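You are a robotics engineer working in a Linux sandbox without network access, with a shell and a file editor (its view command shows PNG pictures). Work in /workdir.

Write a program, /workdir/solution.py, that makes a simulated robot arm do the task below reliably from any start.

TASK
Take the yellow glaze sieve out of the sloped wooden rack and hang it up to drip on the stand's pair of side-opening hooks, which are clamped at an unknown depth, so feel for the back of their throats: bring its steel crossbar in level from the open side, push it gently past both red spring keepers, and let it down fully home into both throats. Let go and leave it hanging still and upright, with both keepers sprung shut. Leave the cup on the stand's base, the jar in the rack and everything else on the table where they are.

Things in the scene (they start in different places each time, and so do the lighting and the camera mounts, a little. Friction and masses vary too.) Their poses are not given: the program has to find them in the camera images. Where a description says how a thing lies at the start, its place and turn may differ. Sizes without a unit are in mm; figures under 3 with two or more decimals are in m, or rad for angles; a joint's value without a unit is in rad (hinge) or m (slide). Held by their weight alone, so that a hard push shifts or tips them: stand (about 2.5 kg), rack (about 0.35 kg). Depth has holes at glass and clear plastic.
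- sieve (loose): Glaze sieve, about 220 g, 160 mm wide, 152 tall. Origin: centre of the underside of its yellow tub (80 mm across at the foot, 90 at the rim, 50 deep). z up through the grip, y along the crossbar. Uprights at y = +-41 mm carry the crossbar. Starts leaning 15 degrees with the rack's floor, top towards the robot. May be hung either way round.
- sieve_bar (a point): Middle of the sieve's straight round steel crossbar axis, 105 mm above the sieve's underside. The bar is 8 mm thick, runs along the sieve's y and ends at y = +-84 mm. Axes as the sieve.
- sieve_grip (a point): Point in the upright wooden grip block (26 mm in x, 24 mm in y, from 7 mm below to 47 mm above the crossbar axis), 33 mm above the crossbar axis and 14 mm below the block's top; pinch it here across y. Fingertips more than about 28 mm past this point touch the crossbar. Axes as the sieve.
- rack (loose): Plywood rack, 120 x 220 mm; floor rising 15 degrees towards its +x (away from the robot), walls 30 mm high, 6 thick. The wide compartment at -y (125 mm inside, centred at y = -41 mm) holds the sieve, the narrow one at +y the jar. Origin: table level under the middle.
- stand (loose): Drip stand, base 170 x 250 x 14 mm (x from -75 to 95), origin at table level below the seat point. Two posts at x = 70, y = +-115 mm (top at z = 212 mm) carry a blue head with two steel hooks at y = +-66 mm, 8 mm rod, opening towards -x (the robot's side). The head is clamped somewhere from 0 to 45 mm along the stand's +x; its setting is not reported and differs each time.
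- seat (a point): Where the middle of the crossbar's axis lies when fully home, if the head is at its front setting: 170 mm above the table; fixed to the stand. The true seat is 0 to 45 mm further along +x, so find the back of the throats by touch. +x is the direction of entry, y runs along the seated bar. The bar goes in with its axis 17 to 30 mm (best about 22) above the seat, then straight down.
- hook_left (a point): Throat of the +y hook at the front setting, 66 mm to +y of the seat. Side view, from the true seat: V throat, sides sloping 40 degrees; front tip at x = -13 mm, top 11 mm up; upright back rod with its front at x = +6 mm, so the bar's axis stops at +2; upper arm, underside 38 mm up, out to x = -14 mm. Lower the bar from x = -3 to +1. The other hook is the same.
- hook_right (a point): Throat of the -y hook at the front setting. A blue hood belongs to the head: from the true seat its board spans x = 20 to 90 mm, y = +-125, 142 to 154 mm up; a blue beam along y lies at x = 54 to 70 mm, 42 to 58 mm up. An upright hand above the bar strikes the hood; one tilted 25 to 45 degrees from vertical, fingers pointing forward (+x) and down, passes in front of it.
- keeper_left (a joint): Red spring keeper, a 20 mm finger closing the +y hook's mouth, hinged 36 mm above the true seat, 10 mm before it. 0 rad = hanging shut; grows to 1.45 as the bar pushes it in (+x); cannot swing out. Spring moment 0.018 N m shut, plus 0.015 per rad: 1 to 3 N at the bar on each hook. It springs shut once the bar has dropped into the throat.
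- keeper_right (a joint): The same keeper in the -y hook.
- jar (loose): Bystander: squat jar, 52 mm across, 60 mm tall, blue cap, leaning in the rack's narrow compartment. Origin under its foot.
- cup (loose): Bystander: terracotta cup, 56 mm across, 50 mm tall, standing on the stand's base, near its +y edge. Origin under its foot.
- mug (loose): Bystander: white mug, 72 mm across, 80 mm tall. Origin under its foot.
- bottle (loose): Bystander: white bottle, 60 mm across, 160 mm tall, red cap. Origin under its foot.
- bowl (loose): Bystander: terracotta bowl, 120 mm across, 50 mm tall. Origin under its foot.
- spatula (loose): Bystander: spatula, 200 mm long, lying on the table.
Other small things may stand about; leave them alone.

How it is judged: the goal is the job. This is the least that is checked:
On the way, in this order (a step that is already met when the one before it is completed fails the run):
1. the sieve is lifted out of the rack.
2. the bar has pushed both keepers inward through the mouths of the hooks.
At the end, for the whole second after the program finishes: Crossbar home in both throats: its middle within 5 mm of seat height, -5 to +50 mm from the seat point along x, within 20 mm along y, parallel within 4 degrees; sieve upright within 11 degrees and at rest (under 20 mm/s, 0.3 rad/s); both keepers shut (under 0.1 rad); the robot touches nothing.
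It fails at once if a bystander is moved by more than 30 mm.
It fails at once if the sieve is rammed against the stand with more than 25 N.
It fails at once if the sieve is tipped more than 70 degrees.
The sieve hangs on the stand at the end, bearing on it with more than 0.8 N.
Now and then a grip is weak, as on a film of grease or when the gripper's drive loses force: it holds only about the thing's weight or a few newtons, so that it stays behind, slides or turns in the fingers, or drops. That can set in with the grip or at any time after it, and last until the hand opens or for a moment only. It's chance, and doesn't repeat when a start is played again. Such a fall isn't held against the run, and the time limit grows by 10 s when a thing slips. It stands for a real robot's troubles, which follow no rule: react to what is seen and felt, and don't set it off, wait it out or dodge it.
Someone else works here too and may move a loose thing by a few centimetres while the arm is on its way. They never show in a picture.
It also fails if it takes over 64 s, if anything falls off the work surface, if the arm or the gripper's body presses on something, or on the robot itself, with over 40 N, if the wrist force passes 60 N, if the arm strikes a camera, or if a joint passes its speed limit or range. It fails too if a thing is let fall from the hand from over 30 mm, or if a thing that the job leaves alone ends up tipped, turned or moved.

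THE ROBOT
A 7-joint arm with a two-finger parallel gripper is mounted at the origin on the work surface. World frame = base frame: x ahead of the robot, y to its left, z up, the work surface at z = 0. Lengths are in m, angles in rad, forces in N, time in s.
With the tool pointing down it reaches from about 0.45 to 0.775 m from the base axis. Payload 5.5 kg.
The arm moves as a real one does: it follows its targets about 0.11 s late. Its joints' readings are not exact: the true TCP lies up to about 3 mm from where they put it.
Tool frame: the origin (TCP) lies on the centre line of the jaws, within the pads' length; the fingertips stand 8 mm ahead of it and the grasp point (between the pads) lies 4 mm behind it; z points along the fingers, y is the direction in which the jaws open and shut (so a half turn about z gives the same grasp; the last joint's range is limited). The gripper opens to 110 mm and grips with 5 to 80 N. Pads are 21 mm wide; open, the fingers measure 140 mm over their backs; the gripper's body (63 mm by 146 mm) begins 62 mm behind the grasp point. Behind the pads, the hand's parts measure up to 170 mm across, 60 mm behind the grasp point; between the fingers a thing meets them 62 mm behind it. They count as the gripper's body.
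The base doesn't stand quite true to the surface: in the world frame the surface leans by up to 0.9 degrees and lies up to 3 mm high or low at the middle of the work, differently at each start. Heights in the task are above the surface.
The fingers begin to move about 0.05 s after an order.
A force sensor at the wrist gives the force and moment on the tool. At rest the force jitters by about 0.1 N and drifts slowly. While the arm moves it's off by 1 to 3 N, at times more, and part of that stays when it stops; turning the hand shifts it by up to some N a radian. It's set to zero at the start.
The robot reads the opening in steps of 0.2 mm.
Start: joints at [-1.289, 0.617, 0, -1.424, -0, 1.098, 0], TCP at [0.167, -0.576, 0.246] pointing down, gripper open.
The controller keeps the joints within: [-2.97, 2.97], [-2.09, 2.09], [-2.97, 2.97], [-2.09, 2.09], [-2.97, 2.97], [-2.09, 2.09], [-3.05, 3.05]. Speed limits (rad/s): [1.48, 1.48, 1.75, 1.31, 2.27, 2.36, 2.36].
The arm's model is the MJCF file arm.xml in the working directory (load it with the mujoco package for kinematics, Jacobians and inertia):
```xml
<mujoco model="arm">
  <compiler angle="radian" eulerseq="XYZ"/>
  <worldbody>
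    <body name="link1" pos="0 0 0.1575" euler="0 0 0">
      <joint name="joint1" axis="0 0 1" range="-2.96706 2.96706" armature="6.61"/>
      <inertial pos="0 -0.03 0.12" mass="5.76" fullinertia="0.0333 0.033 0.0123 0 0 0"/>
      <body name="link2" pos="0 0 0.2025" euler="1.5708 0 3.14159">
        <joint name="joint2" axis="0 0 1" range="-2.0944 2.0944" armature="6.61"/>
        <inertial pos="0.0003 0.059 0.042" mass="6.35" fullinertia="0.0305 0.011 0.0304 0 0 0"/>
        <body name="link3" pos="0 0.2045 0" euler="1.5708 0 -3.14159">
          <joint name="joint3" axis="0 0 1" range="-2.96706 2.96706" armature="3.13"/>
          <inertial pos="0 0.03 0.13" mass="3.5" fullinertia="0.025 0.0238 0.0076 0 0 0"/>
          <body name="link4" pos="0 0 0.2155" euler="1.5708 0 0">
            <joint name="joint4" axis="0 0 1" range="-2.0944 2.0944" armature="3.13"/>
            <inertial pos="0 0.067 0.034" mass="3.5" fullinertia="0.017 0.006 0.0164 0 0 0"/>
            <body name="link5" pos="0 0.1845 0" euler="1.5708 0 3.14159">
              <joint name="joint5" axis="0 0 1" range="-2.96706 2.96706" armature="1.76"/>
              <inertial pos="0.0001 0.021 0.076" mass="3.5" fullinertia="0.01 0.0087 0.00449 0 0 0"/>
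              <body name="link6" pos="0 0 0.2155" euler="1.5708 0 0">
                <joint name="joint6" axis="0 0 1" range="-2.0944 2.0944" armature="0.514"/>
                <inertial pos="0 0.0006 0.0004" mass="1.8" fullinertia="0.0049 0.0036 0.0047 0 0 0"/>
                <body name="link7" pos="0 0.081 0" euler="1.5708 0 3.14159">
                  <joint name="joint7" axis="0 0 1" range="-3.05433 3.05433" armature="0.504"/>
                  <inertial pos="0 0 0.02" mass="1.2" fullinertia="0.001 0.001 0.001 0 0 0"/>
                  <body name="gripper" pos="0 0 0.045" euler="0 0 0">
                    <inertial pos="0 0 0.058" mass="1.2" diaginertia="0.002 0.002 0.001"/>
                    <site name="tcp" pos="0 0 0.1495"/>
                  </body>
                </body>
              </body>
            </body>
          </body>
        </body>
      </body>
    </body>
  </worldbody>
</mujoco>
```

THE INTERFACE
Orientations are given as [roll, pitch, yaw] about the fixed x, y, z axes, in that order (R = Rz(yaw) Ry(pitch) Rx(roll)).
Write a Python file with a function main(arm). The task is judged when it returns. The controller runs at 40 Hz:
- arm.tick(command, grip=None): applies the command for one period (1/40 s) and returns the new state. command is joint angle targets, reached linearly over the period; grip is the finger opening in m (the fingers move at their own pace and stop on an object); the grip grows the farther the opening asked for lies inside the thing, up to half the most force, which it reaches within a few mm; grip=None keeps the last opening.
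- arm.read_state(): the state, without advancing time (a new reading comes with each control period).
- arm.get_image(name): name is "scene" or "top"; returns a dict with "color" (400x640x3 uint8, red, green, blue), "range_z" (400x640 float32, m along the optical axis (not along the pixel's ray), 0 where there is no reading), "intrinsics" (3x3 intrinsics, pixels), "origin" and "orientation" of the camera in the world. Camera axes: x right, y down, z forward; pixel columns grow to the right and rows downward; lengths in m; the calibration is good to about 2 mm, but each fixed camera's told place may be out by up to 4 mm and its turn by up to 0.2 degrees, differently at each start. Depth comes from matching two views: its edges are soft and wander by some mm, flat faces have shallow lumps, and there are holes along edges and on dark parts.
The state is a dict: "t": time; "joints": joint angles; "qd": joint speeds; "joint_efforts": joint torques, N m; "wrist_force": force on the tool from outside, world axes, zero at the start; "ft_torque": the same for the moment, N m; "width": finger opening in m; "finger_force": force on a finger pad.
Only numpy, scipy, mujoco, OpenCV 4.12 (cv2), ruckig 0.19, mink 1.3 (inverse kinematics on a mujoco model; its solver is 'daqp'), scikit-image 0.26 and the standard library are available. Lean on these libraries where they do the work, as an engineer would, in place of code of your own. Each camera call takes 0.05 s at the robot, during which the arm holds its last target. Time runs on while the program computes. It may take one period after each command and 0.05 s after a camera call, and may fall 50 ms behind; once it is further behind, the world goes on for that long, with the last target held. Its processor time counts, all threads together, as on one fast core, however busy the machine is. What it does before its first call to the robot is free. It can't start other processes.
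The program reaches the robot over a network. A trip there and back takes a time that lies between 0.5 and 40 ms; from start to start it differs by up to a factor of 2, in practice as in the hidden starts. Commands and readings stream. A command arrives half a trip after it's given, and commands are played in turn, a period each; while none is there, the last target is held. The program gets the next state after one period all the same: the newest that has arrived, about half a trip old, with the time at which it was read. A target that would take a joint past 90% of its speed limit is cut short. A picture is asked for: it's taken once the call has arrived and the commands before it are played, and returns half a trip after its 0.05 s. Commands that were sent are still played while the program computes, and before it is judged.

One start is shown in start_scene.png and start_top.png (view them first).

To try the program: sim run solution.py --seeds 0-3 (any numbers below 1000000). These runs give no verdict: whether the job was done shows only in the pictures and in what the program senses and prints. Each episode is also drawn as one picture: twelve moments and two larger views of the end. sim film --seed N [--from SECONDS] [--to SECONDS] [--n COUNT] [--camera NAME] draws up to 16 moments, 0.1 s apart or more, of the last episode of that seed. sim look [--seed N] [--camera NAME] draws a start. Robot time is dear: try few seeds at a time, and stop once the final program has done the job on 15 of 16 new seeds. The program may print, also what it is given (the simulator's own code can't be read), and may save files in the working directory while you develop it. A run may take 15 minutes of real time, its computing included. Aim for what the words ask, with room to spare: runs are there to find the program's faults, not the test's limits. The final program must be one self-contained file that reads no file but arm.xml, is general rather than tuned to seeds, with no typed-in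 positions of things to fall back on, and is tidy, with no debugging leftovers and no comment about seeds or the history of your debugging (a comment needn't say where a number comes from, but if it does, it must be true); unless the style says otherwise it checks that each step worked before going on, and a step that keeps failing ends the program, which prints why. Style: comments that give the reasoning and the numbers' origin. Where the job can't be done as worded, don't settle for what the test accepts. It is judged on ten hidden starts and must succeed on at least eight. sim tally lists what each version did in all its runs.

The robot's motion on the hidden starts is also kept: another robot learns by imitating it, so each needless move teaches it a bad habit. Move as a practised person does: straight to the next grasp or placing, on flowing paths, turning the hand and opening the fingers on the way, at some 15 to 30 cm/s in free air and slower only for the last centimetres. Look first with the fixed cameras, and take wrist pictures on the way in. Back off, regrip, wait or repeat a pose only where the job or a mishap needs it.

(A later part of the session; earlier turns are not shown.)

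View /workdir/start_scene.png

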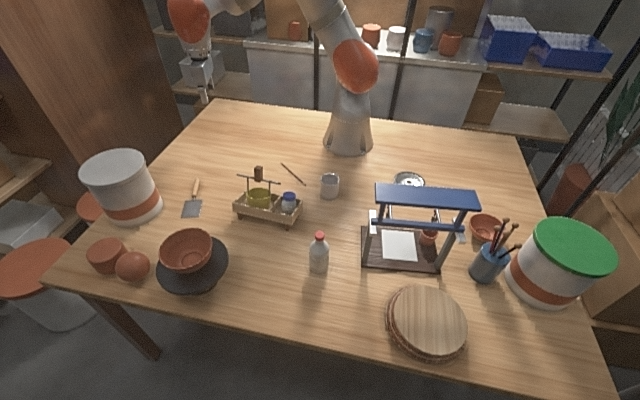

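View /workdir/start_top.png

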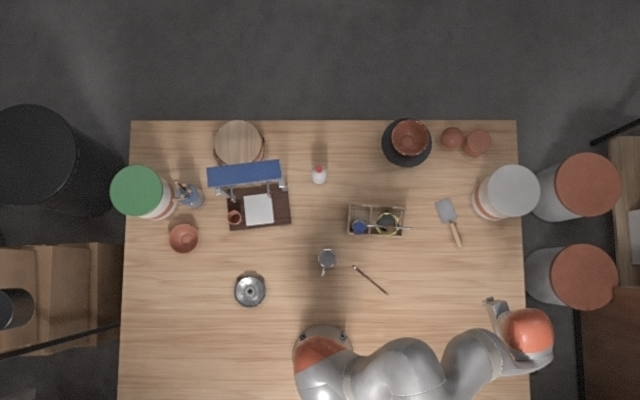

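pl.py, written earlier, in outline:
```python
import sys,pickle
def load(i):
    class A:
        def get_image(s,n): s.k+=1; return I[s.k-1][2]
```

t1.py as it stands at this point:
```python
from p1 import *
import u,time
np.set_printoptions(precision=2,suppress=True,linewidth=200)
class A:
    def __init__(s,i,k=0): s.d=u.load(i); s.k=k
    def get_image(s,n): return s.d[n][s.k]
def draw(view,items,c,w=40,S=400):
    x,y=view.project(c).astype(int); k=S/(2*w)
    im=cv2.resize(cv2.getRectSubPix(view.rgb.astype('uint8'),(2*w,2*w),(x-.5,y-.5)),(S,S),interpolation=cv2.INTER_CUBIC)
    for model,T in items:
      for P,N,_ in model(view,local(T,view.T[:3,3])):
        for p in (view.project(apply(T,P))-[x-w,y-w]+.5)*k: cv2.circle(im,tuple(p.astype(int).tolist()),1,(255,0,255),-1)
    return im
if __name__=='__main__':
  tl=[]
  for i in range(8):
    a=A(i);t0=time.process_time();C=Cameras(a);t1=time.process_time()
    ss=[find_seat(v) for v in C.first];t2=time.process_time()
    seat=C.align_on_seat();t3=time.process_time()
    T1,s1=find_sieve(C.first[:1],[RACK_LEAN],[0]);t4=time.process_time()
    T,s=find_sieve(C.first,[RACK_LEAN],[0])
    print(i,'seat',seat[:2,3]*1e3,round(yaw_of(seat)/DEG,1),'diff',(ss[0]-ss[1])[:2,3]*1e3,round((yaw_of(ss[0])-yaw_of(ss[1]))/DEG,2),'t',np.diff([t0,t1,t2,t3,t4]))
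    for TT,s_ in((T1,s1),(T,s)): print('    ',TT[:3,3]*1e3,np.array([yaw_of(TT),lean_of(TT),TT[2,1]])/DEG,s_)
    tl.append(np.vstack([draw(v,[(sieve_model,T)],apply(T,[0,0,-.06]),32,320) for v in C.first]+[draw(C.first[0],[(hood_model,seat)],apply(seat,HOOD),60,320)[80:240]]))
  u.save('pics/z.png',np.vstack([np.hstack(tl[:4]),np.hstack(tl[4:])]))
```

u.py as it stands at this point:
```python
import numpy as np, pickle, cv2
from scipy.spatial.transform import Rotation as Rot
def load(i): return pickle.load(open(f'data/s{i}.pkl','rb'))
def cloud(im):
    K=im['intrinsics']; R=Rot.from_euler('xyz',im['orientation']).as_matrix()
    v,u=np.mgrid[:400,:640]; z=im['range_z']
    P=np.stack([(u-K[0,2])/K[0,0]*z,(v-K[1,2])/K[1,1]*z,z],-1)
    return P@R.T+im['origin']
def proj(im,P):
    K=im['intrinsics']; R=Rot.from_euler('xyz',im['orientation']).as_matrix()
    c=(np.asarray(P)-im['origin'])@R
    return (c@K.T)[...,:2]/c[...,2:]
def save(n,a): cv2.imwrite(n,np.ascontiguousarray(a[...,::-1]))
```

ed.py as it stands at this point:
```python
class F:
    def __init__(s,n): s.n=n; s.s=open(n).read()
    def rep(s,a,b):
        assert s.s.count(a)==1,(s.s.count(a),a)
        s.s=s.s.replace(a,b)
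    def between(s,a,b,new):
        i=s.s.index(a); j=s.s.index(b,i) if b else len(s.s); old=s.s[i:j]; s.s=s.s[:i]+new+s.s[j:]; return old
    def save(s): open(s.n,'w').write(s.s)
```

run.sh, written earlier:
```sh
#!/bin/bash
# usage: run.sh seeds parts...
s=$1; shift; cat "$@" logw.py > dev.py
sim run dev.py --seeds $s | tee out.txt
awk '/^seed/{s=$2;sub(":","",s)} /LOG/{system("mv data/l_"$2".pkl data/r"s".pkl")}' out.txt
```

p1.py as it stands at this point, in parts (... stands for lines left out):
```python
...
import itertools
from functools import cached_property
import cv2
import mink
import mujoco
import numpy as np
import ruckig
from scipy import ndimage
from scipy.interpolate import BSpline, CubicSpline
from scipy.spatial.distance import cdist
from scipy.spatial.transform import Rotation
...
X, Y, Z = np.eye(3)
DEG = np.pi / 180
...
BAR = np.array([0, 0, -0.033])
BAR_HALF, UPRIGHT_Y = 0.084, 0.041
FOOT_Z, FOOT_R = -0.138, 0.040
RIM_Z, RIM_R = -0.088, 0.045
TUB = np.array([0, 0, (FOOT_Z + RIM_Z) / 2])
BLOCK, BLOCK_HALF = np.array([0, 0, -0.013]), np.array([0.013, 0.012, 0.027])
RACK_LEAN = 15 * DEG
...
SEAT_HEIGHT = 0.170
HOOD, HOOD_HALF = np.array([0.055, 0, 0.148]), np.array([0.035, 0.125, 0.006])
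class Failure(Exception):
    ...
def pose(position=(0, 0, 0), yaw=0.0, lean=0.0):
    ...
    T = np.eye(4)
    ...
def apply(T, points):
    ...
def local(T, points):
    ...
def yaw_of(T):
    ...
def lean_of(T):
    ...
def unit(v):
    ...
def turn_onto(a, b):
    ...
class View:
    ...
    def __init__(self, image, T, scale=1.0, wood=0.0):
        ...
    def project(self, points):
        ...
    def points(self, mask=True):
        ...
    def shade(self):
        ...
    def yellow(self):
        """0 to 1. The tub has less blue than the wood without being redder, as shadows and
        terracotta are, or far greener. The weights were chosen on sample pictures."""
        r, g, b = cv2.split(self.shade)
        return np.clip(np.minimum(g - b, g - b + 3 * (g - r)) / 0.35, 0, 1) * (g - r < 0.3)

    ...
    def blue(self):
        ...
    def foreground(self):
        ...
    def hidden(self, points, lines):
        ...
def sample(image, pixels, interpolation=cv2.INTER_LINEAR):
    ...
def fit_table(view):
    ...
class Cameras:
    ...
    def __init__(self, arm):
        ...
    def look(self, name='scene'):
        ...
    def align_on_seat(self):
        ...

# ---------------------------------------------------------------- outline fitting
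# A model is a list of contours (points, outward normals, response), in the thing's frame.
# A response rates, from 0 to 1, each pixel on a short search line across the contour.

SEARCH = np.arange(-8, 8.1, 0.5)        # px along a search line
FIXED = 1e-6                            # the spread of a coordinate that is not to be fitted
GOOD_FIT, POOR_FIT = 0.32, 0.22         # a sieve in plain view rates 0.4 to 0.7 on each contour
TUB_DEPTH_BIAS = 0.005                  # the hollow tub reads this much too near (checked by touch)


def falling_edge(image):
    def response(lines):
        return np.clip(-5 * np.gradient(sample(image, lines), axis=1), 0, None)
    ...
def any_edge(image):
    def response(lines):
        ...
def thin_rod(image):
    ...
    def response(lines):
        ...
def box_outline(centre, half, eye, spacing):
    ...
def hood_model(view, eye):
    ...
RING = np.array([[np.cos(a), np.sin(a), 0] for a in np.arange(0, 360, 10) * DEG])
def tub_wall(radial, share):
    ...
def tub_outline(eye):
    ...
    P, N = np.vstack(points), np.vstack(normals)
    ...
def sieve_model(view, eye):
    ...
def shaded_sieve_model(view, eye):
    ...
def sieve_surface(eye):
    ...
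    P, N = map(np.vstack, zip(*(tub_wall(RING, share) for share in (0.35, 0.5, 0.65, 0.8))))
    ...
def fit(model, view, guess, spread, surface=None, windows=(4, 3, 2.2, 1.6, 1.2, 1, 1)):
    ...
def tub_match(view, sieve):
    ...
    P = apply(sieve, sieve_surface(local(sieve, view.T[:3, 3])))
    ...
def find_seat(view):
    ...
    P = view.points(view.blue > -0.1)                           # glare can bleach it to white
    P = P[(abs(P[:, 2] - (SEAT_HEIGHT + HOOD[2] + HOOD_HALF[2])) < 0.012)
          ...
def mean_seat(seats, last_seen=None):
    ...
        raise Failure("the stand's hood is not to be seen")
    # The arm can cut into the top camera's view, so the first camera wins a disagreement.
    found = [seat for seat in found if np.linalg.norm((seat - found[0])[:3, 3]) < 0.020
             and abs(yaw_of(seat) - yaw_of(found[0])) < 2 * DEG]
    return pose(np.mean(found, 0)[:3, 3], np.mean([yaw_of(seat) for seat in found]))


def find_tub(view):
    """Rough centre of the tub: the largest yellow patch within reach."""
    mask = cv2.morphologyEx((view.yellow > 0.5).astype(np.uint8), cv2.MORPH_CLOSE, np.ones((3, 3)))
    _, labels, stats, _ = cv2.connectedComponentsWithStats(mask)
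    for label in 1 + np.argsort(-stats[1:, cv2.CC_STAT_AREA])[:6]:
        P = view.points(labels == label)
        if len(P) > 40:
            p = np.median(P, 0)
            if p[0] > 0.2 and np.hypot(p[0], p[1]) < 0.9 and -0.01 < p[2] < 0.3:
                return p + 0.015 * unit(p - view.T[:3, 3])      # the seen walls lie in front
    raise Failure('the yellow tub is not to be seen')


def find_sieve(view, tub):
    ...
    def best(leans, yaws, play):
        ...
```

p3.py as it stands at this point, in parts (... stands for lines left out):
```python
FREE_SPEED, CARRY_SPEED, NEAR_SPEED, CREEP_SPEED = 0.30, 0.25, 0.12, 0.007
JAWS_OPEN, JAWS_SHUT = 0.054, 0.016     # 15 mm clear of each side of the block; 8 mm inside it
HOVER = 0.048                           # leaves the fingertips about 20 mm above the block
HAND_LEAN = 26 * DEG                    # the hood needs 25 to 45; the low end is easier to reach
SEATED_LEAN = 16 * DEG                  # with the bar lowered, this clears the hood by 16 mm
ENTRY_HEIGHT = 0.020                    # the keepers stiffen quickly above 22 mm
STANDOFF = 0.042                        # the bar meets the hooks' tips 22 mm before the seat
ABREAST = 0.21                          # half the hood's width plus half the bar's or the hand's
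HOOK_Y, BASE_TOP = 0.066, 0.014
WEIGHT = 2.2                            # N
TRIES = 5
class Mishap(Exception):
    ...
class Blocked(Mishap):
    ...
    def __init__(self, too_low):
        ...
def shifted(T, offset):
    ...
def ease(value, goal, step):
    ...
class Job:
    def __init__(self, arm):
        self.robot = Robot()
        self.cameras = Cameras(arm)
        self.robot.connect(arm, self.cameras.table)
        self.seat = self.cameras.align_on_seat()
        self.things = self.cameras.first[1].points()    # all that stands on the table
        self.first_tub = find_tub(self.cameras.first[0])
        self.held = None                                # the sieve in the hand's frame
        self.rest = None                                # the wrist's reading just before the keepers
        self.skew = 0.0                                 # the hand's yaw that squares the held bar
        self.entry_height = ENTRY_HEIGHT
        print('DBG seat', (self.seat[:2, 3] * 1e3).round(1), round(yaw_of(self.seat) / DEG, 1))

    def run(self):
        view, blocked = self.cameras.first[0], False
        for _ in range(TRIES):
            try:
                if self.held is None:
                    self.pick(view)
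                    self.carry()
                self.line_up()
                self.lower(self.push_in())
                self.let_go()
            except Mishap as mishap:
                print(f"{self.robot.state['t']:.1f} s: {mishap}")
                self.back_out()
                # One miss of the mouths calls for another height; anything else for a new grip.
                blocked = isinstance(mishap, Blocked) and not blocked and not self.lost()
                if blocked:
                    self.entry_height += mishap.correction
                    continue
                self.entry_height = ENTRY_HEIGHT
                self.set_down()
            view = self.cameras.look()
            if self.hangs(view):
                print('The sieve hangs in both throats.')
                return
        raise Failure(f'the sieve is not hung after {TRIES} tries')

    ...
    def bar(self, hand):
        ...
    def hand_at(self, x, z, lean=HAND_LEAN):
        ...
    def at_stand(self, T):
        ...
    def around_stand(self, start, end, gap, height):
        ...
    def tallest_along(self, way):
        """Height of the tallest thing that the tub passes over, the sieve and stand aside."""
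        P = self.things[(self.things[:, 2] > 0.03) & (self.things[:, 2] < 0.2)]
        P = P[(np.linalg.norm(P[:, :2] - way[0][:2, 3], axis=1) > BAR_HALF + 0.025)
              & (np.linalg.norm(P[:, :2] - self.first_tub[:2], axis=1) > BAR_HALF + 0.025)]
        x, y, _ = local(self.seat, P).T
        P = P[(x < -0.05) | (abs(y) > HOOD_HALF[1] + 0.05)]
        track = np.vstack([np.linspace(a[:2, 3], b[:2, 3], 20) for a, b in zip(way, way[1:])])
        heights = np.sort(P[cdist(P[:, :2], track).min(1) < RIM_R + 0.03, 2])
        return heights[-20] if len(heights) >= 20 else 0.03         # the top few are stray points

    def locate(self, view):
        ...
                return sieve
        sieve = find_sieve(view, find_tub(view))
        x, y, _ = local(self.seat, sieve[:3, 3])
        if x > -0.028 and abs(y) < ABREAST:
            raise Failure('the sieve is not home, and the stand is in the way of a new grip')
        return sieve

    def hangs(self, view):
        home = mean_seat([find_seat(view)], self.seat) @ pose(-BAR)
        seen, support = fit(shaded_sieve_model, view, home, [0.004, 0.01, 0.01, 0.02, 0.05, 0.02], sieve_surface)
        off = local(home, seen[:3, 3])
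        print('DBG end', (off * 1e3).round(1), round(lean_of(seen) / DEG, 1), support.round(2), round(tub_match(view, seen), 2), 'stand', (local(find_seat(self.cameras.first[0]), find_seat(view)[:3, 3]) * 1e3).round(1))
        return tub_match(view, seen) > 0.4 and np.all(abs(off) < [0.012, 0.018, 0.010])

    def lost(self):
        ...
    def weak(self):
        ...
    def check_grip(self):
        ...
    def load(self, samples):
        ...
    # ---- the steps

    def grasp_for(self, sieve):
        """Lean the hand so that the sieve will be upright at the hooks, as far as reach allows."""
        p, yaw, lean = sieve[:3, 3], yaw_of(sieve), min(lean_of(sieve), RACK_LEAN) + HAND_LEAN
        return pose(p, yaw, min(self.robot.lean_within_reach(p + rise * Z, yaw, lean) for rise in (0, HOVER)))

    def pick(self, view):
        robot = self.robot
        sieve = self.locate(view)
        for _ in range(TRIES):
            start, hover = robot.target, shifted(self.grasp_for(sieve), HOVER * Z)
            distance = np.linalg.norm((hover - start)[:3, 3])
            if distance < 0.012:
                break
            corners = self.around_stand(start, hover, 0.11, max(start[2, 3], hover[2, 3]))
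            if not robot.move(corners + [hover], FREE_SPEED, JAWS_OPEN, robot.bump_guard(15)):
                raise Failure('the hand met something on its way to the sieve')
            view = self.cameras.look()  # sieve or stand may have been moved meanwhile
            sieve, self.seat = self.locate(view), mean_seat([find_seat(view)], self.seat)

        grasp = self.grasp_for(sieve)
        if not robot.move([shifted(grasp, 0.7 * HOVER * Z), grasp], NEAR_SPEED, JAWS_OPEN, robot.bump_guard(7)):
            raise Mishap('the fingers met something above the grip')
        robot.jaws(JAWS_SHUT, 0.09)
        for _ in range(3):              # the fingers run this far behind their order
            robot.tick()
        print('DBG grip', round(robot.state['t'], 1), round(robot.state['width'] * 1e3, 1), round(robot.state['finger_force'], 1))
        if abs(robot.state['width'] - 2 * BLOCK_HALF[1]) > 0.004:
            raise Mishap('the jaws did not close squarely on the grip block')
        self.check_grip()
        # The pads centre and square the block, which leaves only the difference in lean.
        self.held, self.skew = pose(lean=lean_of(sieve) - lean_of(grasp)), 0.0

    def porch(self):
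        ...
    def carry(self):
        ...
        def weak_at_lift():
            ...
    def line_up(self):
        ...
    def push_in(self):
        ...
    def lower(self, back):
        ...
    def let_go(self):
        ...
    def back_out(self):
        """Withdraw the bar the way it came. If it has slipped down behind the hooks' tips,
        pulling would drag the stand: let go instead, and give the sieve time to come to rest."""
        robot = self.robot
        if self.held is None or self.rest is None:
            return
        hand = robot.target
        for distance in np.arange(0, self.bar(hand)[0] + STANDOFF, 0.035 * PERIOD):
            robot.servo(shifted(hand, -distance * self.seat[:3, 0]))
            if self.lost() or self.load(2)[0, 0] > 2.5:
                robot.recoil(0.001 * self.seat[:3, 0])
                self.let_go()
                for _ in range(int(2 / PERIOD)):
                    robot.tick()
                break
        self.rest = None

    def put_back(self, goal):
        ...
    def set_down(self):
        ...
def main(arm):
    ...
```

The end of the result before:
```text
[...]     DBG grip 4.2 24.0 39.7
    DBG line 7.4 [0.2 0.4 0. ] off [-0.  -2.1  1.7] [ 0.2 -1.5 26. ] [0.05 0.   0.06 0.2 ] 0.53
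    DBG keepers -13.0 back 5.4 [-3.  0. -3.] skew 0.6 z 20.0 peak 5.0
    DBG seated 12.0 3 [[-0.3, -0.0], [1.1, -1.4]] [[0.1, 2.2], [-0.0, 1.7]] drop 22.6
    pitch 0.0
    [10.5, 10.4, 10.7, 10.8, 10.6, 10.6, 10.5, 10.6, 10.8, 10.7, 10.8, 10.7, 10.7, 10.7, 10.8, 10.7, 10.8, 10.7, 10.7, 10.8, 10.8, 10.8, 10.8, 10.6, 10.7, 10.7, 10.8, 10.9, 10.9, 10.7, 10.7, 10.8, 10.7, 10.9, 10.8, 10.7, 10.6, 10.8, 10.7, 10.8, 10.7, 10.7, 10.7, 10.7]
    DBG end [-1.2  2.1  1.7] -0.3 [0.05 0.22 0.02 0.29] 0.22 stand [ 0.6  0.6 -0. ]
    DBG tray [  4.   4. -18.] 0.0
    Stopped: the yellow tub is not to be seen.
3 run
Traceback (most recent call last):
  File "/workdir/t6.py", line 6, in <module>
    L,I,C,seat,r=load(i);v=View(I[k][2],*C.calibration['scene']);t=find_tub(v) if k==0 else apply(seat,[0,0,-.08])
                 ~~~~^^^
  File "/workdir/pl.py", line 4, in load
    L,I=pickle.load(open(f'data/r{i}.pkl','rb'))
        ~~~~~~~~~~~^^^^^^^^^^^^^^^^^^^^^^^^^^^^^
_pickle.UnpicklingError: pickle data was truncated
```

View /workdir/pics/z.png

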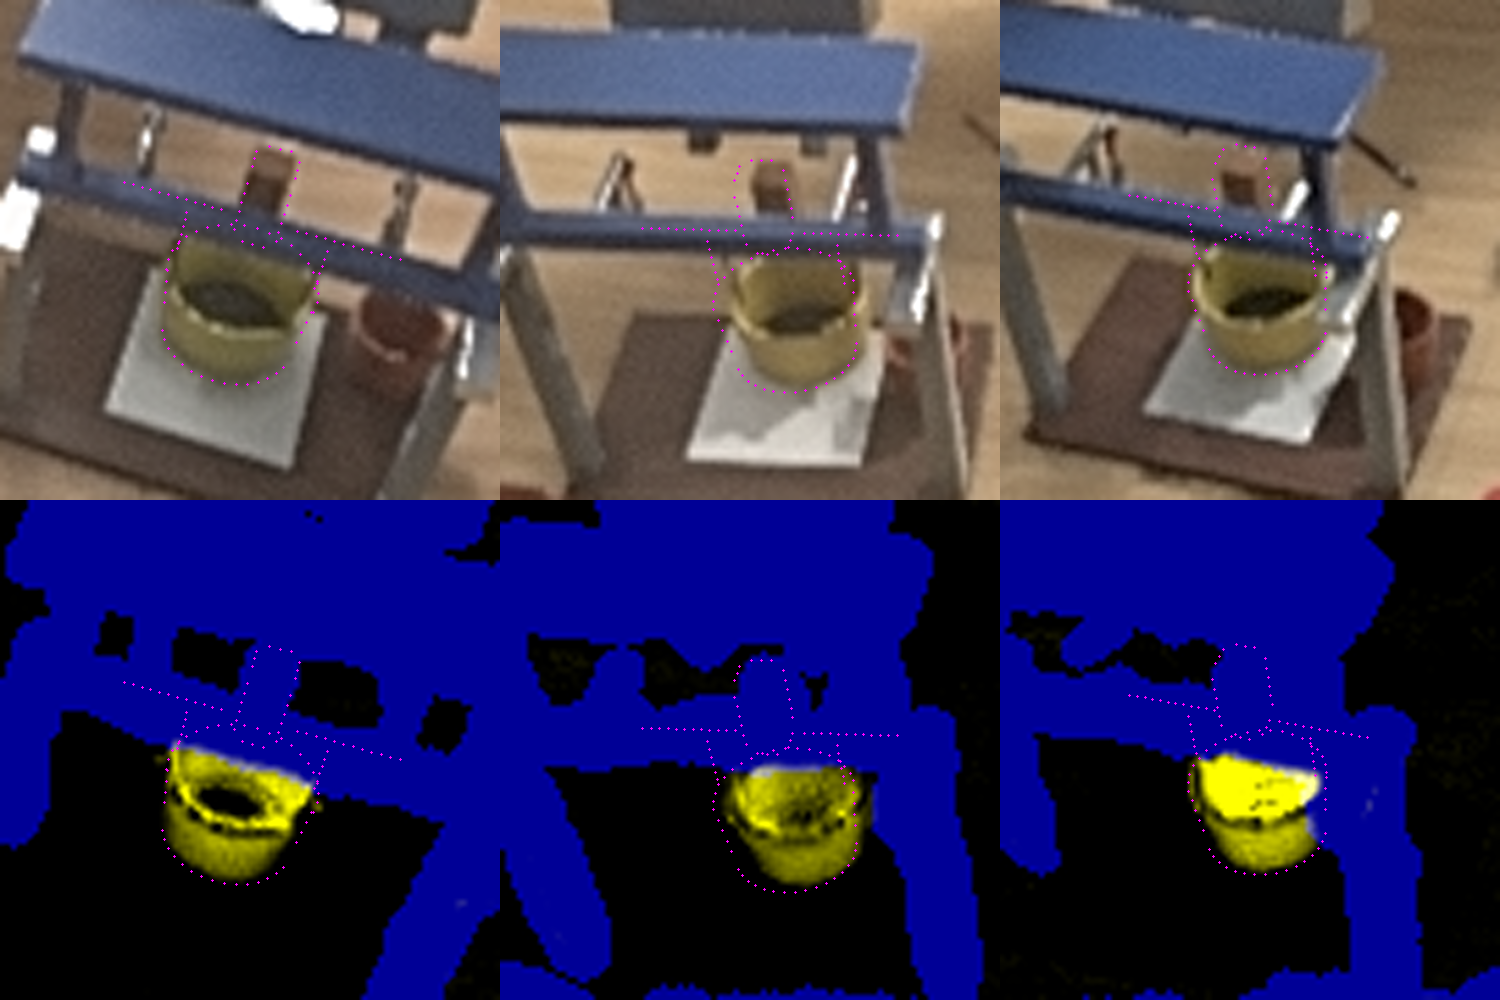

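```bash
cd /workdir; cat > g2.py <<'E'
import numpy as np
def main(arm):
    for n in ('scene','top','scene'): arm.get_image(n)
E
bash run.sh 100,118,126,128,130-157 g2.py >/dev/null; cat > t7.py <<'E'
from pl import *
from t1 import draw
import u,io,contextlib
tl=[]
for i in [100,118,126,128]+list(range(130,158)):
    L,I,C,seat,r=load(i);v=C.first[0]
    print(i,end=' ')
    try: T=find_sieve(v,find_tub(v))
    except Failure as e: print(e); continue
    P=apply(T,sieve_surface(local(T,v.T[:3,3])));c=sample(v.shade,v.project(P)[:,None])[:,0]
    print('      a',np.percentile(c[:,1]-c[:,0],[20,50,80]),'b',np.percentile(c[:,1]-c[:,2],[20,50,80]),'wood',np.diff(v.wood))
    tl.append(draw(v,[],apply(T,[0,0,-.06]),32,240))
tl+=[tl[0]*0]*(32-len(tl))
u.save('pics/z.png',np.vstack([np.hstack(tl[k:k+8]) for k in range(0,32,8)]))
E
python t7.py
```

View /workdir/pics/z.png

```text
100 DBG sieve [476.2 136.  161.8] [ 0.1 15.1  0.2] [0.65 0.54 0.47]
      a [0.03 0.06 0.09] b [0.32 0.43 0.5 ] wood [-0.15 -0.24]
118 DBG sieve [564.  152.3 161.2] [ 7.7 15.4  0. ] [0.33 0.51 0.56]
      a [-0.06 -0.04 -0.03] b [0.25 0.31 0.34] wood [-0.16 -0.24]
126 DBG sieve [ 509.  -336.5  162.2] [ 7.4 15.1  0. ] [0.16 0.51 0.5 ]
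      a [-0.06 -0.05 -0.04] b [0.21 0.3  0.34] wood [-0.15 -0.23]
128 DBG sieve [500.3 253.5 160.9] [ 3.6 15.1  0. ] [0.4  0.49 0.27]
      a [-0.04 -0.03 -0.02] b [0.31 0.39 0.46] wood [-0.14 -0.26]
130 DBG sieve [508.8 142.5 163.3] [-7.9 15.2  0. ] [0.39 0.41 0.43]
      a [0.03 0.05 0.07] b [0.27 0.32 0.35] wood [-0.15 -0.21]
131 DBG sieve [ 531.3 -197.6  161.9] [ 9.8 15.   0. ] [0.45 0.58 0.38]
      a [0.06 0.08 0.11] b [0.32 0.44 0.49] wood [-0.19 -0.24]
132 DBG sieve [535.9 196.2 160.3] [ 8.2 15.2  0.1] [0.62 0.55 0.56]
      a [0.   0.03 0.07] b [0.3  0.45 0.59] wood [-0.15 -0.27]
133 DBG sieve [ 572.  -308.8  160.3] [14.2 15.1 -0.1] [0.5  0.49 0.47]
      a [-0.02 -0.01  0.01] b [0.3  0.44 0.53] wood [-0.17 -0.25]
134 DBG sieve [509.2 150.4 160.5] [ 3.4 15.2  0. ] [0.54 0.52 0.54]
      a [-0.02 -0.01  0.01] b [0.31 0.45 0.53] wood [-0.17 -0.23]
135 DBG sieve [594.4 151.3 160. ] [ 3.7 15.1 -0.1] [0.55 0.5  0.57]
      a [0.   0.04 0.06] b [0.29 0.36 0.4 ] wood [-0.2  -0.24]
136 DBG sieve [ 516.9 -287.   160.4] [-5.9 15.2 -0. ] [0.48 0.59 0.53]
      a [-0.04 -0.03 -0.01] b [0.28 0.42 0.52] wood [-0.14 -0.26]
137 DBG sieve [ 534.1 -230.9  161.2] [ 5.9 15.   0.1] [0.54 0.36 0.51]
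      a [0.03 0.06 0.08] b [0.3  0.45 0.54] wood [-0.19 -0.25]
138 DBG sieve [ 541.1 -236.5  161.8] [-1.7 15.2  0. ] [0.42 0.5  0.44]
      a [-0.06 -0.05 -0.03] b [0.25 0.4  0.47] wood [-0.15 -0.24]
139 DBG sieve [ 573.8 -341.6  161.8] [ 8.8 15.1  0. ] [0.54 0.47 0.51]
      a [-0.01 -0.    0.  ] b [0.35 0.45 0.52] wood [-0.16 -0.22]
140 DBG sieve [ 586.  -237.1  160.1] [-6.5 15.2 -0. ] [0.48 0.4  0.4 ]
      a [-0.04 -0.02  0.  ] b [0.27 0.37 0.43] wood [-0.17 -0.22]
141 DBG sieve [505.1 207.2 161.5] [-11.2  15.2   0.1] [0.61 0.55 0.46]
      a [-0.    0.01  0.02] b [0.35 0.45 0.52] wood [-0.17 -0.24]
142 DBG sieve [467.9 176.1 162.5] [-3.  15.3  0.1] [0.46 0.47 0.46]
      a [-0.    0.01  0.03] b [0.3  0.41 0.49] wood [-0.18 -0.24]
143 DBG sieve [ 578.2 -254.9  159.4] [-13.4  14.8   0.2] [0.63 0.63 0.47]
      a [0.04 0.05 0.09] b [0.35 0.44 0.5 ] wood [-0.19 -0.22]
144 DBG sieve [585.3 190.9 160.3] [ 8.2 15.1  0.1] [0.6  0.58 0.61]
      a [-0.02 -0.    0.01] b [0.36 0.47 0.56] wood [-0.19 -0.22]
145 DBG sieve [ 511.  -262.5  162.8] [ 5.3 15.   0. ] [0.43 0.37 0.35]
      a [0.02 0.04 0.06] b [0.32 0.46 0.53] wood [-0.14 -0.26]
146 DBG sieve [ 502.1 -299.8  161.4] [-1.1 15.1 -0.1] [0.52 0.53 0.56]
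      a [0.02 0.04 0.06] b [0.27 0.33 0.39] wood [-0.18 -0.22]
147 DBG sieve [596.5 175.7 159.6] [ 6.4 15.1  0. ] [0.59 0.53 0.55]
      a [-0.02 -0.01  0.  ] b [0.32 0.44 0.52] wood [-0.15 -0.24]
148 DBG sieve [481.  243.9 159.4] [-4.5 15.2  0. ] [0.48 0.47 0.57]
      a [-0.03 -0.01  0.01] b [0.25 0.34 0.38] wood [-0.17 -0.22]
149 DBG sieve [ 576.8 -337.8  161. ] [11.4 15.1 -0.1] [0.5  0.42 0.56]
      a [-0.02  0.01  0.04] b [0.25 0.4  0.51] wood [-0.17 -0.27]
150 DBG sieve [ 586.3 -297.2  161. ] [-8.7 15.2 -0. ] [0.64 0.53 0.44]
      a [0.02 0.04 0.07] b [0.29 0.36 0.41] wood [-0.17 -0.23]
151 DBG sieve [479.9 174.7 160.9] [ 7.3 15.1  0. ] [0.5  0.44 0.34]
      a [0.05 0.07 0.12] b [0.24 0.34 0.39] wood [-0.2  -0.26]
152 DBG sieve [537.9 222.5 160.6] [-1.5 15.2  0.1] [0.48 0.37 0.43]
      a [0.   0.01 0.03] b [0.27 0.32 0.37] wood [-0.15 -0.25]
153 DBG sieve [ 506.8 -256.6  166.2] [ 0.6 14.9 -0. ] [0.66 0.23 0.31]
      a [0.04 0.08 0.11] b [0.25 0.47 0.54] wood [-0.17 -0.26]
154 DBG sieve [ 570.2 -272.2  161.5] [13.3 15.3 -0. ] [0.47 0.43 0.46]
      a [0.06 0.08 0.1 ] b [0.28 0.36 0.42] wood [-0.16 -0.21]
155 DBG sieve [ 467.  -227.5  160. ] [ 7.4 15.1 -0.1] [0.34 0.46 0.42]
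      a [-0.08 -0.06 -0.03] b [0.25 0.41 0.48] wood [-0.14 -0.26]
156 DBG sieve [506.6 137.5 159.3] [-2.1 15.2  0.1] [0.53 0.59 0.5 ]
      a [-0.05 -0.02  0.01] b [0.32 0.44 0.53] wood [-0.15 -0.25]
157 DBG sieve [506.1 151.  160.4] [ 4.9 15.1  0.1] [0.39 0.56 0.48]
      a [-0.04 -0.03 -0.01] b [0.24 0.32 0.38] wood [-0.16 -0.24]
```

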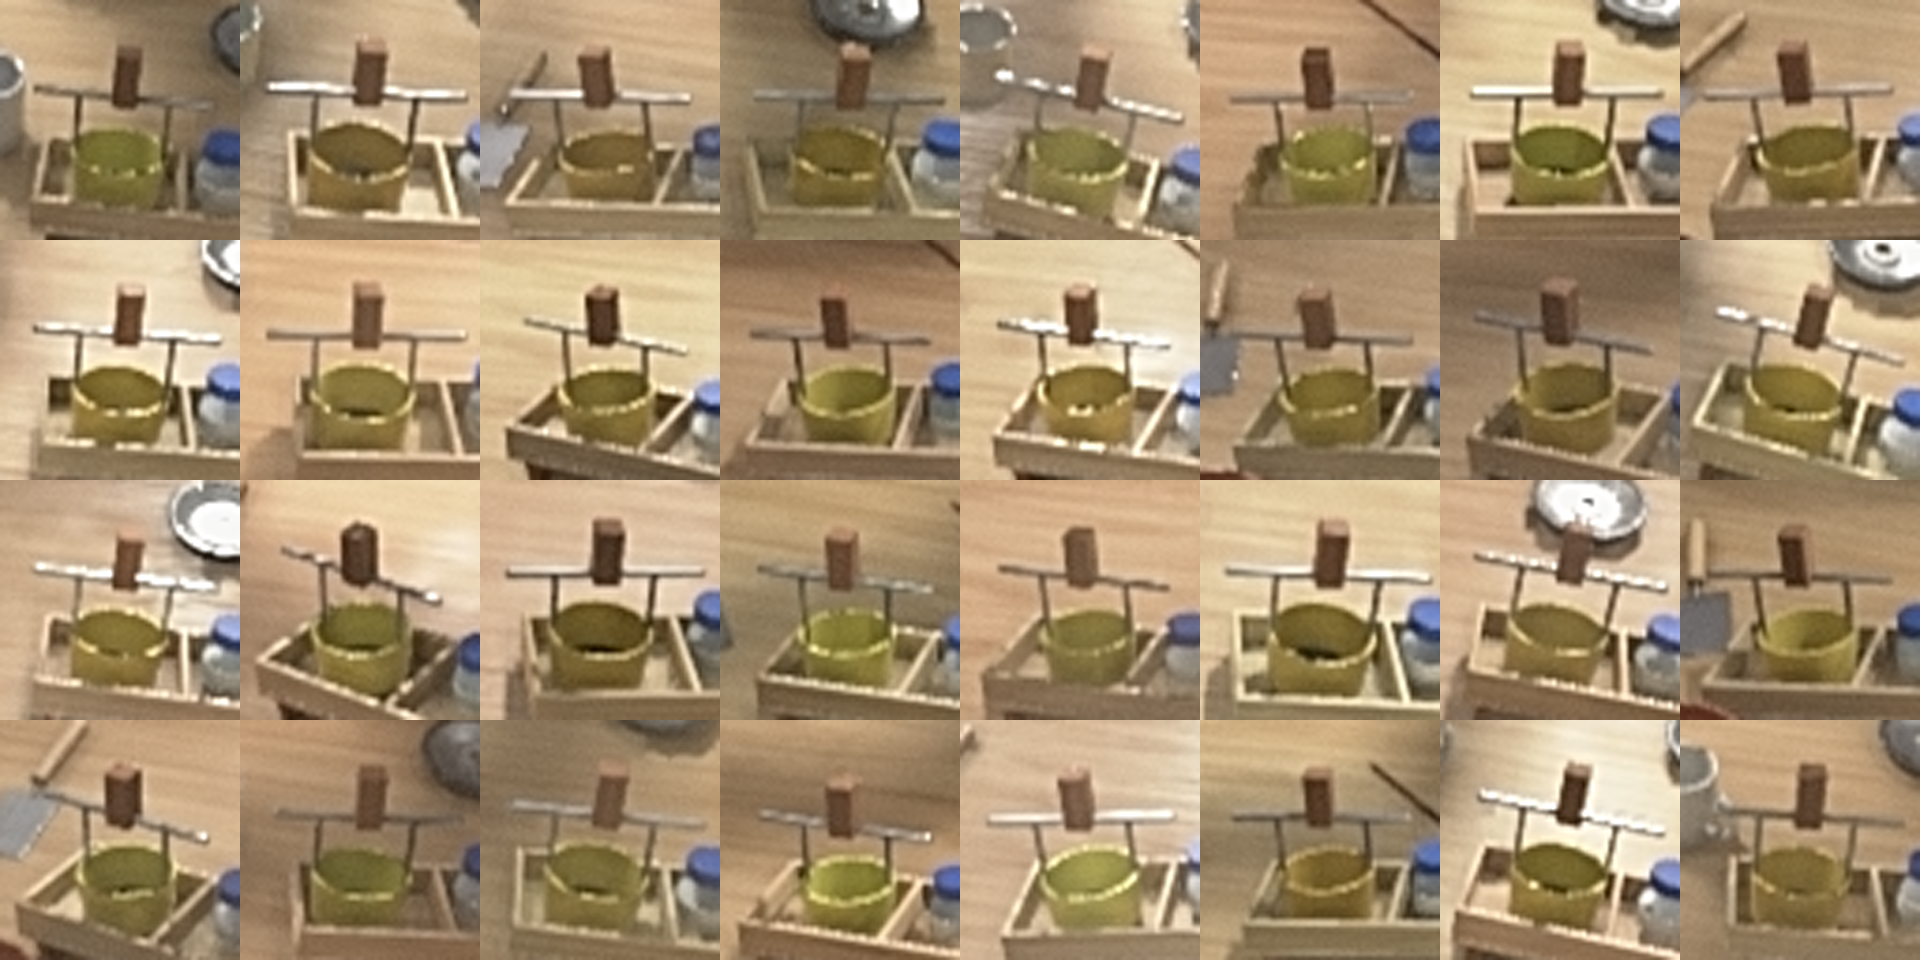

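```bash
cd /workdir; python - <<'E'
from ed import F
f=F('p1.py')
f.rep("g - b + 3 * (g - r)) / 0.35","g - b + 2 * (g - r)) / 0.33")
f.between("def find_tub(",None,'''def find_tubs(view):
    """Rough centres of what may be the tub: the raised yellow patches within reach."""
    for level in (0.7, 0.4):            # its shade varies from olive to ochre, nearly the rack's
        mask = cv2.morphologyEx((view.yellow > level).astype(np.uint8), cv2.MORPH_CLOSE, np.ones((3, 3)))
        _, labels, stats, _ = cv2.connectedComponentsWithStats(mask)
        for label in 1 + np.argsort(-stats[1:, cv2.CC_STAT_AREA])[:6]:
            P = view.points(labels == label)
            P = P[(P[:, 0] > 0.2) & (np.hypot(P[:, 0], P[:, 1]) < 0.9) & (P[:, 2] > 0.01) & (P[:, 2] < 0.2)]
            if len(P) > 80:             # the whole tub covers some 500 px
                p = np.median(P, 0)
                yield p + 0.010 * unit(p - view.T[:3, 3])       # the walls seen lie a little in front


def fit_sieve(view, tub, leans, yaws, play):
    """The best fit about a rough tub centre. Play is how far the leans may be out."""
    def best(guesses, windows):
        spread = [0.02, 0.02, 0.02, play, play, 0.3]
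        # The tub's outline is the vaguest of the three, so it counts for less.
        return max((fit(sieve_model, view, guess, spread, sieve_surface, windows) for guess in guesses),
                   key=lambda result: result[1] @ [0.3, 1, 1])

    rough, _ = best([pose(tub, yaw, lean) @ pose(-TUB) for lean in leans for yaw in yaws], (5, 4, 3, 2, 1.5))
    # The thin bar can catch on a neighbouring line, so start again a little above, below and askew.
    near, _ = best([pose(rough[:3, 3] + rise * Z, yaw_of(rough) + turn, lean_of(rough))
                    for rise in (-0.007, 0, 0.007) for turn in (-0.08, 0.08)], (2, 1.5, 1.2, 1))
    return best([near], (1, 1, 1, 1))


def find_sieve(view):
    """The sieve, leaning as in the rack or, after a slip, however it came to stand."""
    in_rack = ([RACK_LEAN], [-0.15, 0.15], 0.5 * DEG)
    anyhow = ([-0.25, 0, 0.25], np.arange(-60, 91, 30) * DEG, 5 * DEG)
    found, quality = None, POOR_FIT
    for search, handicap in ((in_rack, 0), (anyhow, 0.05)):
        for tub in find_tubs(view):
            sieve, support = fit_sieve(view, tub, *search)
            # The tub's outline fits a fallen sieve too; only block and rods show that it stands.
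            rating = support[1:].mean() - handicap
            lowest = apply(sieve, tub_wall(RING, 0)[0])[:, 2].min()
            print('DBG sieve', (sieve[:3, 3] * 1e3).round(1), np.round([yaw_of(sieve) / DEG, lean_of(sieve) / DEG, sieve[2, 1] / DEG], 1), support.round(2))
            if rating > quality and lowest > -0.006 and sieve[2, 2] > np.cos(45 * DEG):
                # It is the same either way round.
                found, quality = sieve @ pose(yaw=0 if sieve[1, 1] > 0 else np.pi), rating
                if quality > GOOD_FIT:
                    return found
    if found is None:
        raise Failure('the sieve is not seen standing: it has fallen over or is hidden')
    return found
''')
f.rep("0.32, 0.22 ","0.35, 0.22 ")
f.save()
f=F('p3.py')
f.rep("        self.first_tub = find_tub(self.cameras.first[0])\n","        self.first_sieve = find_sieve(self.cameras.first[0])\n")
f.rep("self.first_tub[:2]","self.first_sieve[:2, 3]")
f.rep("view, blocked = self.cameras.first[0], False","sieve, blocked = self.first_sieve, False")
f.rep("self.pick(view)","self.pick(sieve)")
f.rep('''                print('The sieve hangs in both throats.')
                return
''','''                print('The sieve hangs still in both throats.')
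                return
            sieve = self.locate(view)
''')
f.rep("            view = self.cameras.look()\n            if self.hangs","            view = self.look_when_still()\n            if self.hangs")
f.rep("def pick(self, view):\n        robot = self.robot\n        sieve = self.locate(view)\n","def pick(self, sieve):\n        robot = self.robot\n")
f.rep('''                for _ in range(int(2 / PERIOD)):
                    robot.tick()
''','')
f.rep("let go instead, and give the sieve time to come to rest.","let go instead.")
f.rep("    def hangs(self",'''    def look_when_still(self):
        """A picture taken once nothing swings beneath the hooks. A swing takes 0.6 s and was
        seen to die out within 2.5 s; five pictures span nearly half of one."""
        patches = []
        for _ in range(120):
            view = self.cameras.look()
            centre = view.project(apply(self.seat, TUB - BAR))
            patch = cv2.GaussianBlur(cv2.getRectSubPix(view.rgb[..., 2], (36, 36), tuple(centre)), (0, 0), 1)
            patches.append(patch / patch.mean())
            if len(patches) >= 5: print('DBG still', np.percentile(np.ptp(patches[-5:], axis=0), 97).round(2), end=' ')
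            if len(patches) >= 5 and np.percentile(np.ptp(patches[-5:], axis=0), 97) < 0.14:
                return view
        raise Failure('the sieve does not come to rest')

    def hangs(self''')
f.save()
E
cat > t7.py <<'E'
from pl import *
import glob,io,contextlib,time
R=[]
for fn in sorted(glob.glob('data/r*.pkl')):
    i=fn[6:-4]
    try: L,I,C,seat,r=load(i)
    except Exception as e: continue
    o=[]
    for k in (0,2):
        v=View(I[k][2],*C.calibration['scene']);b=io.StringIO();t=time.process_time()
        with contextlib.redirect_stdout(b): T=find_sieve(v)
        o.append((T,b.getvalue().splitlines(),time.process_time()-t))
    d=(o[1][0]-o[0][0])[:3,3]*1e3;dy=(yaw_of(o[1][0])-yaw_of(o[0][0]))/DEG
    R.append([o[0][0][2,3]*1e3,o[1][0][2,3]*1e3,dy,o[1][2]])
    if abs(dy)>1.2 or abs(d).max()>2 or len(o[0][1])+len(o[1][1])>2 or abs(R[-1][0]-161)>2: print(i,np.round(R[-1],2),d,o[0][1],o[1][1])
R=np.array(R);print(len(R),R.mean(0),R.std(0),R.min(0),R.max(0))
E
OMP_NUM_THREADS=1 python t7.py;  bash run.sh 100,126,153,155 p1.py p2.py p3.py | grep -v -E "LOG|printed|DBG seat |landed|drawn" | sed 's/ DBG still//g'
```

```text
130 [1.6312e+02 1.6383e+02 1.4000e-01 6.0000e-02] [ 0.99655529 -0.28814834  0.70826055] ['DBG sieve [508.7 142.4 163.1] [-7.9 15.3  0. ] [0.41 0.41 0.42]'] ['DBG sieve [509.7 142.1 163.8] [-7.8 15.3 -0. ] [0.42 0.41 0.43]']
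153 [168.32 167.82   0.27   0.46] [-4.75344617 -2.47088274 -0.49996504] ['DBG sieve [ 507.  -256.6  167. ] [ 1.2 14.9 -0. ] [0.68 0.22 0.3 ]', 'DBG sieve [ 507.  -256.6  167. ] [ 1.  14.9 -0. ] [0.68 0.22 0.3 ]', 'DBG sieve [ 512.2 -254.3  168.3] [ 1.5 11.8 -1.4] [0.67 0.27 0.35]', 'DBG sieve [ 512.  -254.5  168.1] [ 1.4 11.8 -1.4] [0.68 0.27 0.35]'] ['DBG sieve [ 507.5 -256.8  167.8] [ 1.7 15.  -0. ] [0.68 0.21 0.29]', 'DBG sieve [ 507.5 -256.8  167.8] [ 1.7 15.  -0. ] [0.68 0.21 0.29]', 'DBG sieve [ 511.2 -255.2  168.6] [ 1.4 12.7 -0.8] [0.68 0.24 0.32]', 'DBG sieve [ 510.8 -255.3  168.5] [ 1.3 12.9 -0.8] [0.68 0.24 0.32]']
3 [ 1.6013e+02  1.6028e+02 -1.5400e+00  6.0000e-02] [-0.97842855 -0.0241364   0.14758821] ['DBG sieve [493.5 206.8 160.1] [-1.3 15.2  0.1] [0.46 0.61 0.56]'] ['DBG sieve [492.5 206.8 160.3] [-2.8 15.2  0.1] [0.48 0.63 0.54]']
6 [1.6109e+02 1.5830e+02 6.1000e-01 6.0000e-02] [-1.58392228 -0.86226226 -2.78632944] ['DBG sieve [ 605.7 -327.7  161.1] [-8.2 15.   0. ] [0.54 0.59 0.4 ]'] ['DBG sieve [ 604.1 -328.5  158.3] [-7.6 15.   0. ] [0.52 0.56 0.44]']
49 [ 1.60948147e+02  1.60951500e+02 -4.18074574e-02  6.87247019e-02] [1.38579895 1.48083269 0.37727482 0.05662373] [ 1.59064992e+02  1.58303741e+02 -1.53602866e+00  5.88914330e-02] [168.31932646 167.81936142   0.68004519   0.46089432]
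seed 100: stopped at 3.58 s: the program stopped with an error, or used up its computing time (3.58 s, 0.12 s of it while the program computed)
  peaks (forces smoothed over 0.04 s; joint_speed as a share of its limit): {'wrist_N': 2.0, 'joint_speed': 0.48}
    Traceback (most recent call last):
      File "/workdir/dev.py", line 1013, in main
        try: _main(l)
             ~~~~~^^^
      File "/workdir/dev.py", line 997, in main
        Job(arm).run()
        ~~~~~~~~~~~~^^
      File "/workdir/dev.py", line 620, in run
        self.pick(sieve)
        ~~~~~~~~~^^^^^^^
      File "/workdir/dev.py", line 759, in pick
        sieve, self.seat = self.locate(view), mean_seat([find_seat(view)], self.seat)
                           ~~~~~~~~~~~^^^^^^
      File "/workdir/dev.py", line 698, in locate
        sieve = find_sieve(view, find_tub(view))
                                 ^^^^^^^^
    NameError: name 'find_tub' is not defined. Did you mean: 'find_tubs'?
    DBG sieve [476.5 136.1 161.8] [ 0.1 15.1  0.2] [0.65 0.55 0.47]
seed 126: stopped at 2.55 s: the program stopped with an error, or used up its computing time (2.55 s, 0.12 s of it while the program computed)
  peaks (forces smoothed over 0.04 s; joint_speed as a share of its limit): {'wrist_N': 1.83, 'joint_speed': 0.6}
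    Traceback (most recent call last):
      File "/workdir/dev.py", line 1013, in main
        try: _main(l)
             ~~~~~^^^
      File "/workdir/dev.py", line 997, in main
        Job(arm).run()
        ~~~~~~~~~~~~^^
      File "/workdir/dev.py", line 620, in run
        self.pick(sieve)
        ~~~~~~~~~^^^^^^^
      File "/workdir/dev.py", line 759, in pick
        sieve, self.seat = self.locate(view), mean_seat([find_seat(view)], self.seat)
                           ~~~~~~~~~~~^^^^^^
      File "/workdir/dev.py", line 698, in locate
        sieve = find_sieve(view, find_tub(view))
                                 ^^^^^^^^
    NameError: name 'find_tub' is not defined. Did you mean: 'find_tubs'?
    DBG sieve [ 509.4 -336.6  161.9] [ 7.3 15.2 -0. ] [0.28 0.51 0.5 ]
seed 153: stopped at 3.08 s: the program stopped with an error, or used up its computing time (3.08 s, 0.56 s of it while the program computed)
  peaks (forces smoothed over 0.04 s; joint_speed as a share of its limit): {'wrist_N': 1.95, 'joint_speed': 0.6}
    Traceback (most recent call last):
      File "/workdir/dev.py", line 1013, in main
        try: _main(l)
             ~~~~~^^^
      File "/workdir/dev.py", line 997, in main
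        Job(arm).run()
        ~~~~~~~~~~~~^^
      File "/workdir/dev.py", line 620, in run
        self.pick(sieve)
        ~~~~~~~~~^^^^^^^
      File "/workdir/dev.py", line 759, in pick
        sieve, self.seat = self.locate(view), mean_seat([find_seat(view)], self.seat)
                           ~~~~~~~~~~~^^^^^^
      File "/workdir/dev.py", line 698, in locate
        sieve = find_sieve(view, find_tub(view))
                                 ^^^^^^^^
    NameError: name 'find_tub' is not defined. Did you mean: 'find_tubs'?
    DBG sieve [ 507.  -256.6  167. ] [ 1.2 14.9 -0. ] [0.68 0.22 0.3 ]
    DBG sieve [ 507.  -256.6  167. ] [ 1.  14.9 -0. ] [0.68 0.22 0.3 ]
    DBG sieve [ 512.2 -254.3  168.3] [ 1.5 11.8 -1.4] [0.67 0.27 0.35]
    DBG sieve [ 512.  -254.5  168.1] [ 1.4 11.8 -1.4] [0.68 0.27 0.35]
seed 155: stopped at 2.48 s: the program stopped with an error, or used up its computing time (2.48 s, 0.12 s of it while the program computed)
  peaks (forces smoothed over 0.04 s; joint_speed as a share of its limit): {'wrist_N': 1.91, 'joint_speed': 0.54}
    Traceback (most recent call last):
      File "/workdir/dev.py", line 1013, in main
        try: _main(l)
             ~~~~~^^^
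      File "/workdir/dev.py", line 997, in main
        Job(arm).run()
        ~~~~~~~~~~~~^^
      File "/workdir/dev.py", line 620, in run
        self.pick(sieve)
        ~~~~~~~~~^^^^^^^
      File "/workdir/dev.py", line 759, in pick
        sieve, self.seat = self.locate(view), mean_seat([find_seat(view)], self.seat)
                           ~~~~~~~~~~~^^^^^^
      File "/workdir/dev.py", line 698, in locate
        sieve = find_sieve(view, find_tub(view))
                                 ^^^^^^^^
    NameError: name 'find_tub' is not defined. Did you mean: 'find_tubs'?
    DBG sieve [ 467.1 -227.7  159.8] [ 7.  15.2 -0.1] [0.48 0.45 0.41]
4 run
```

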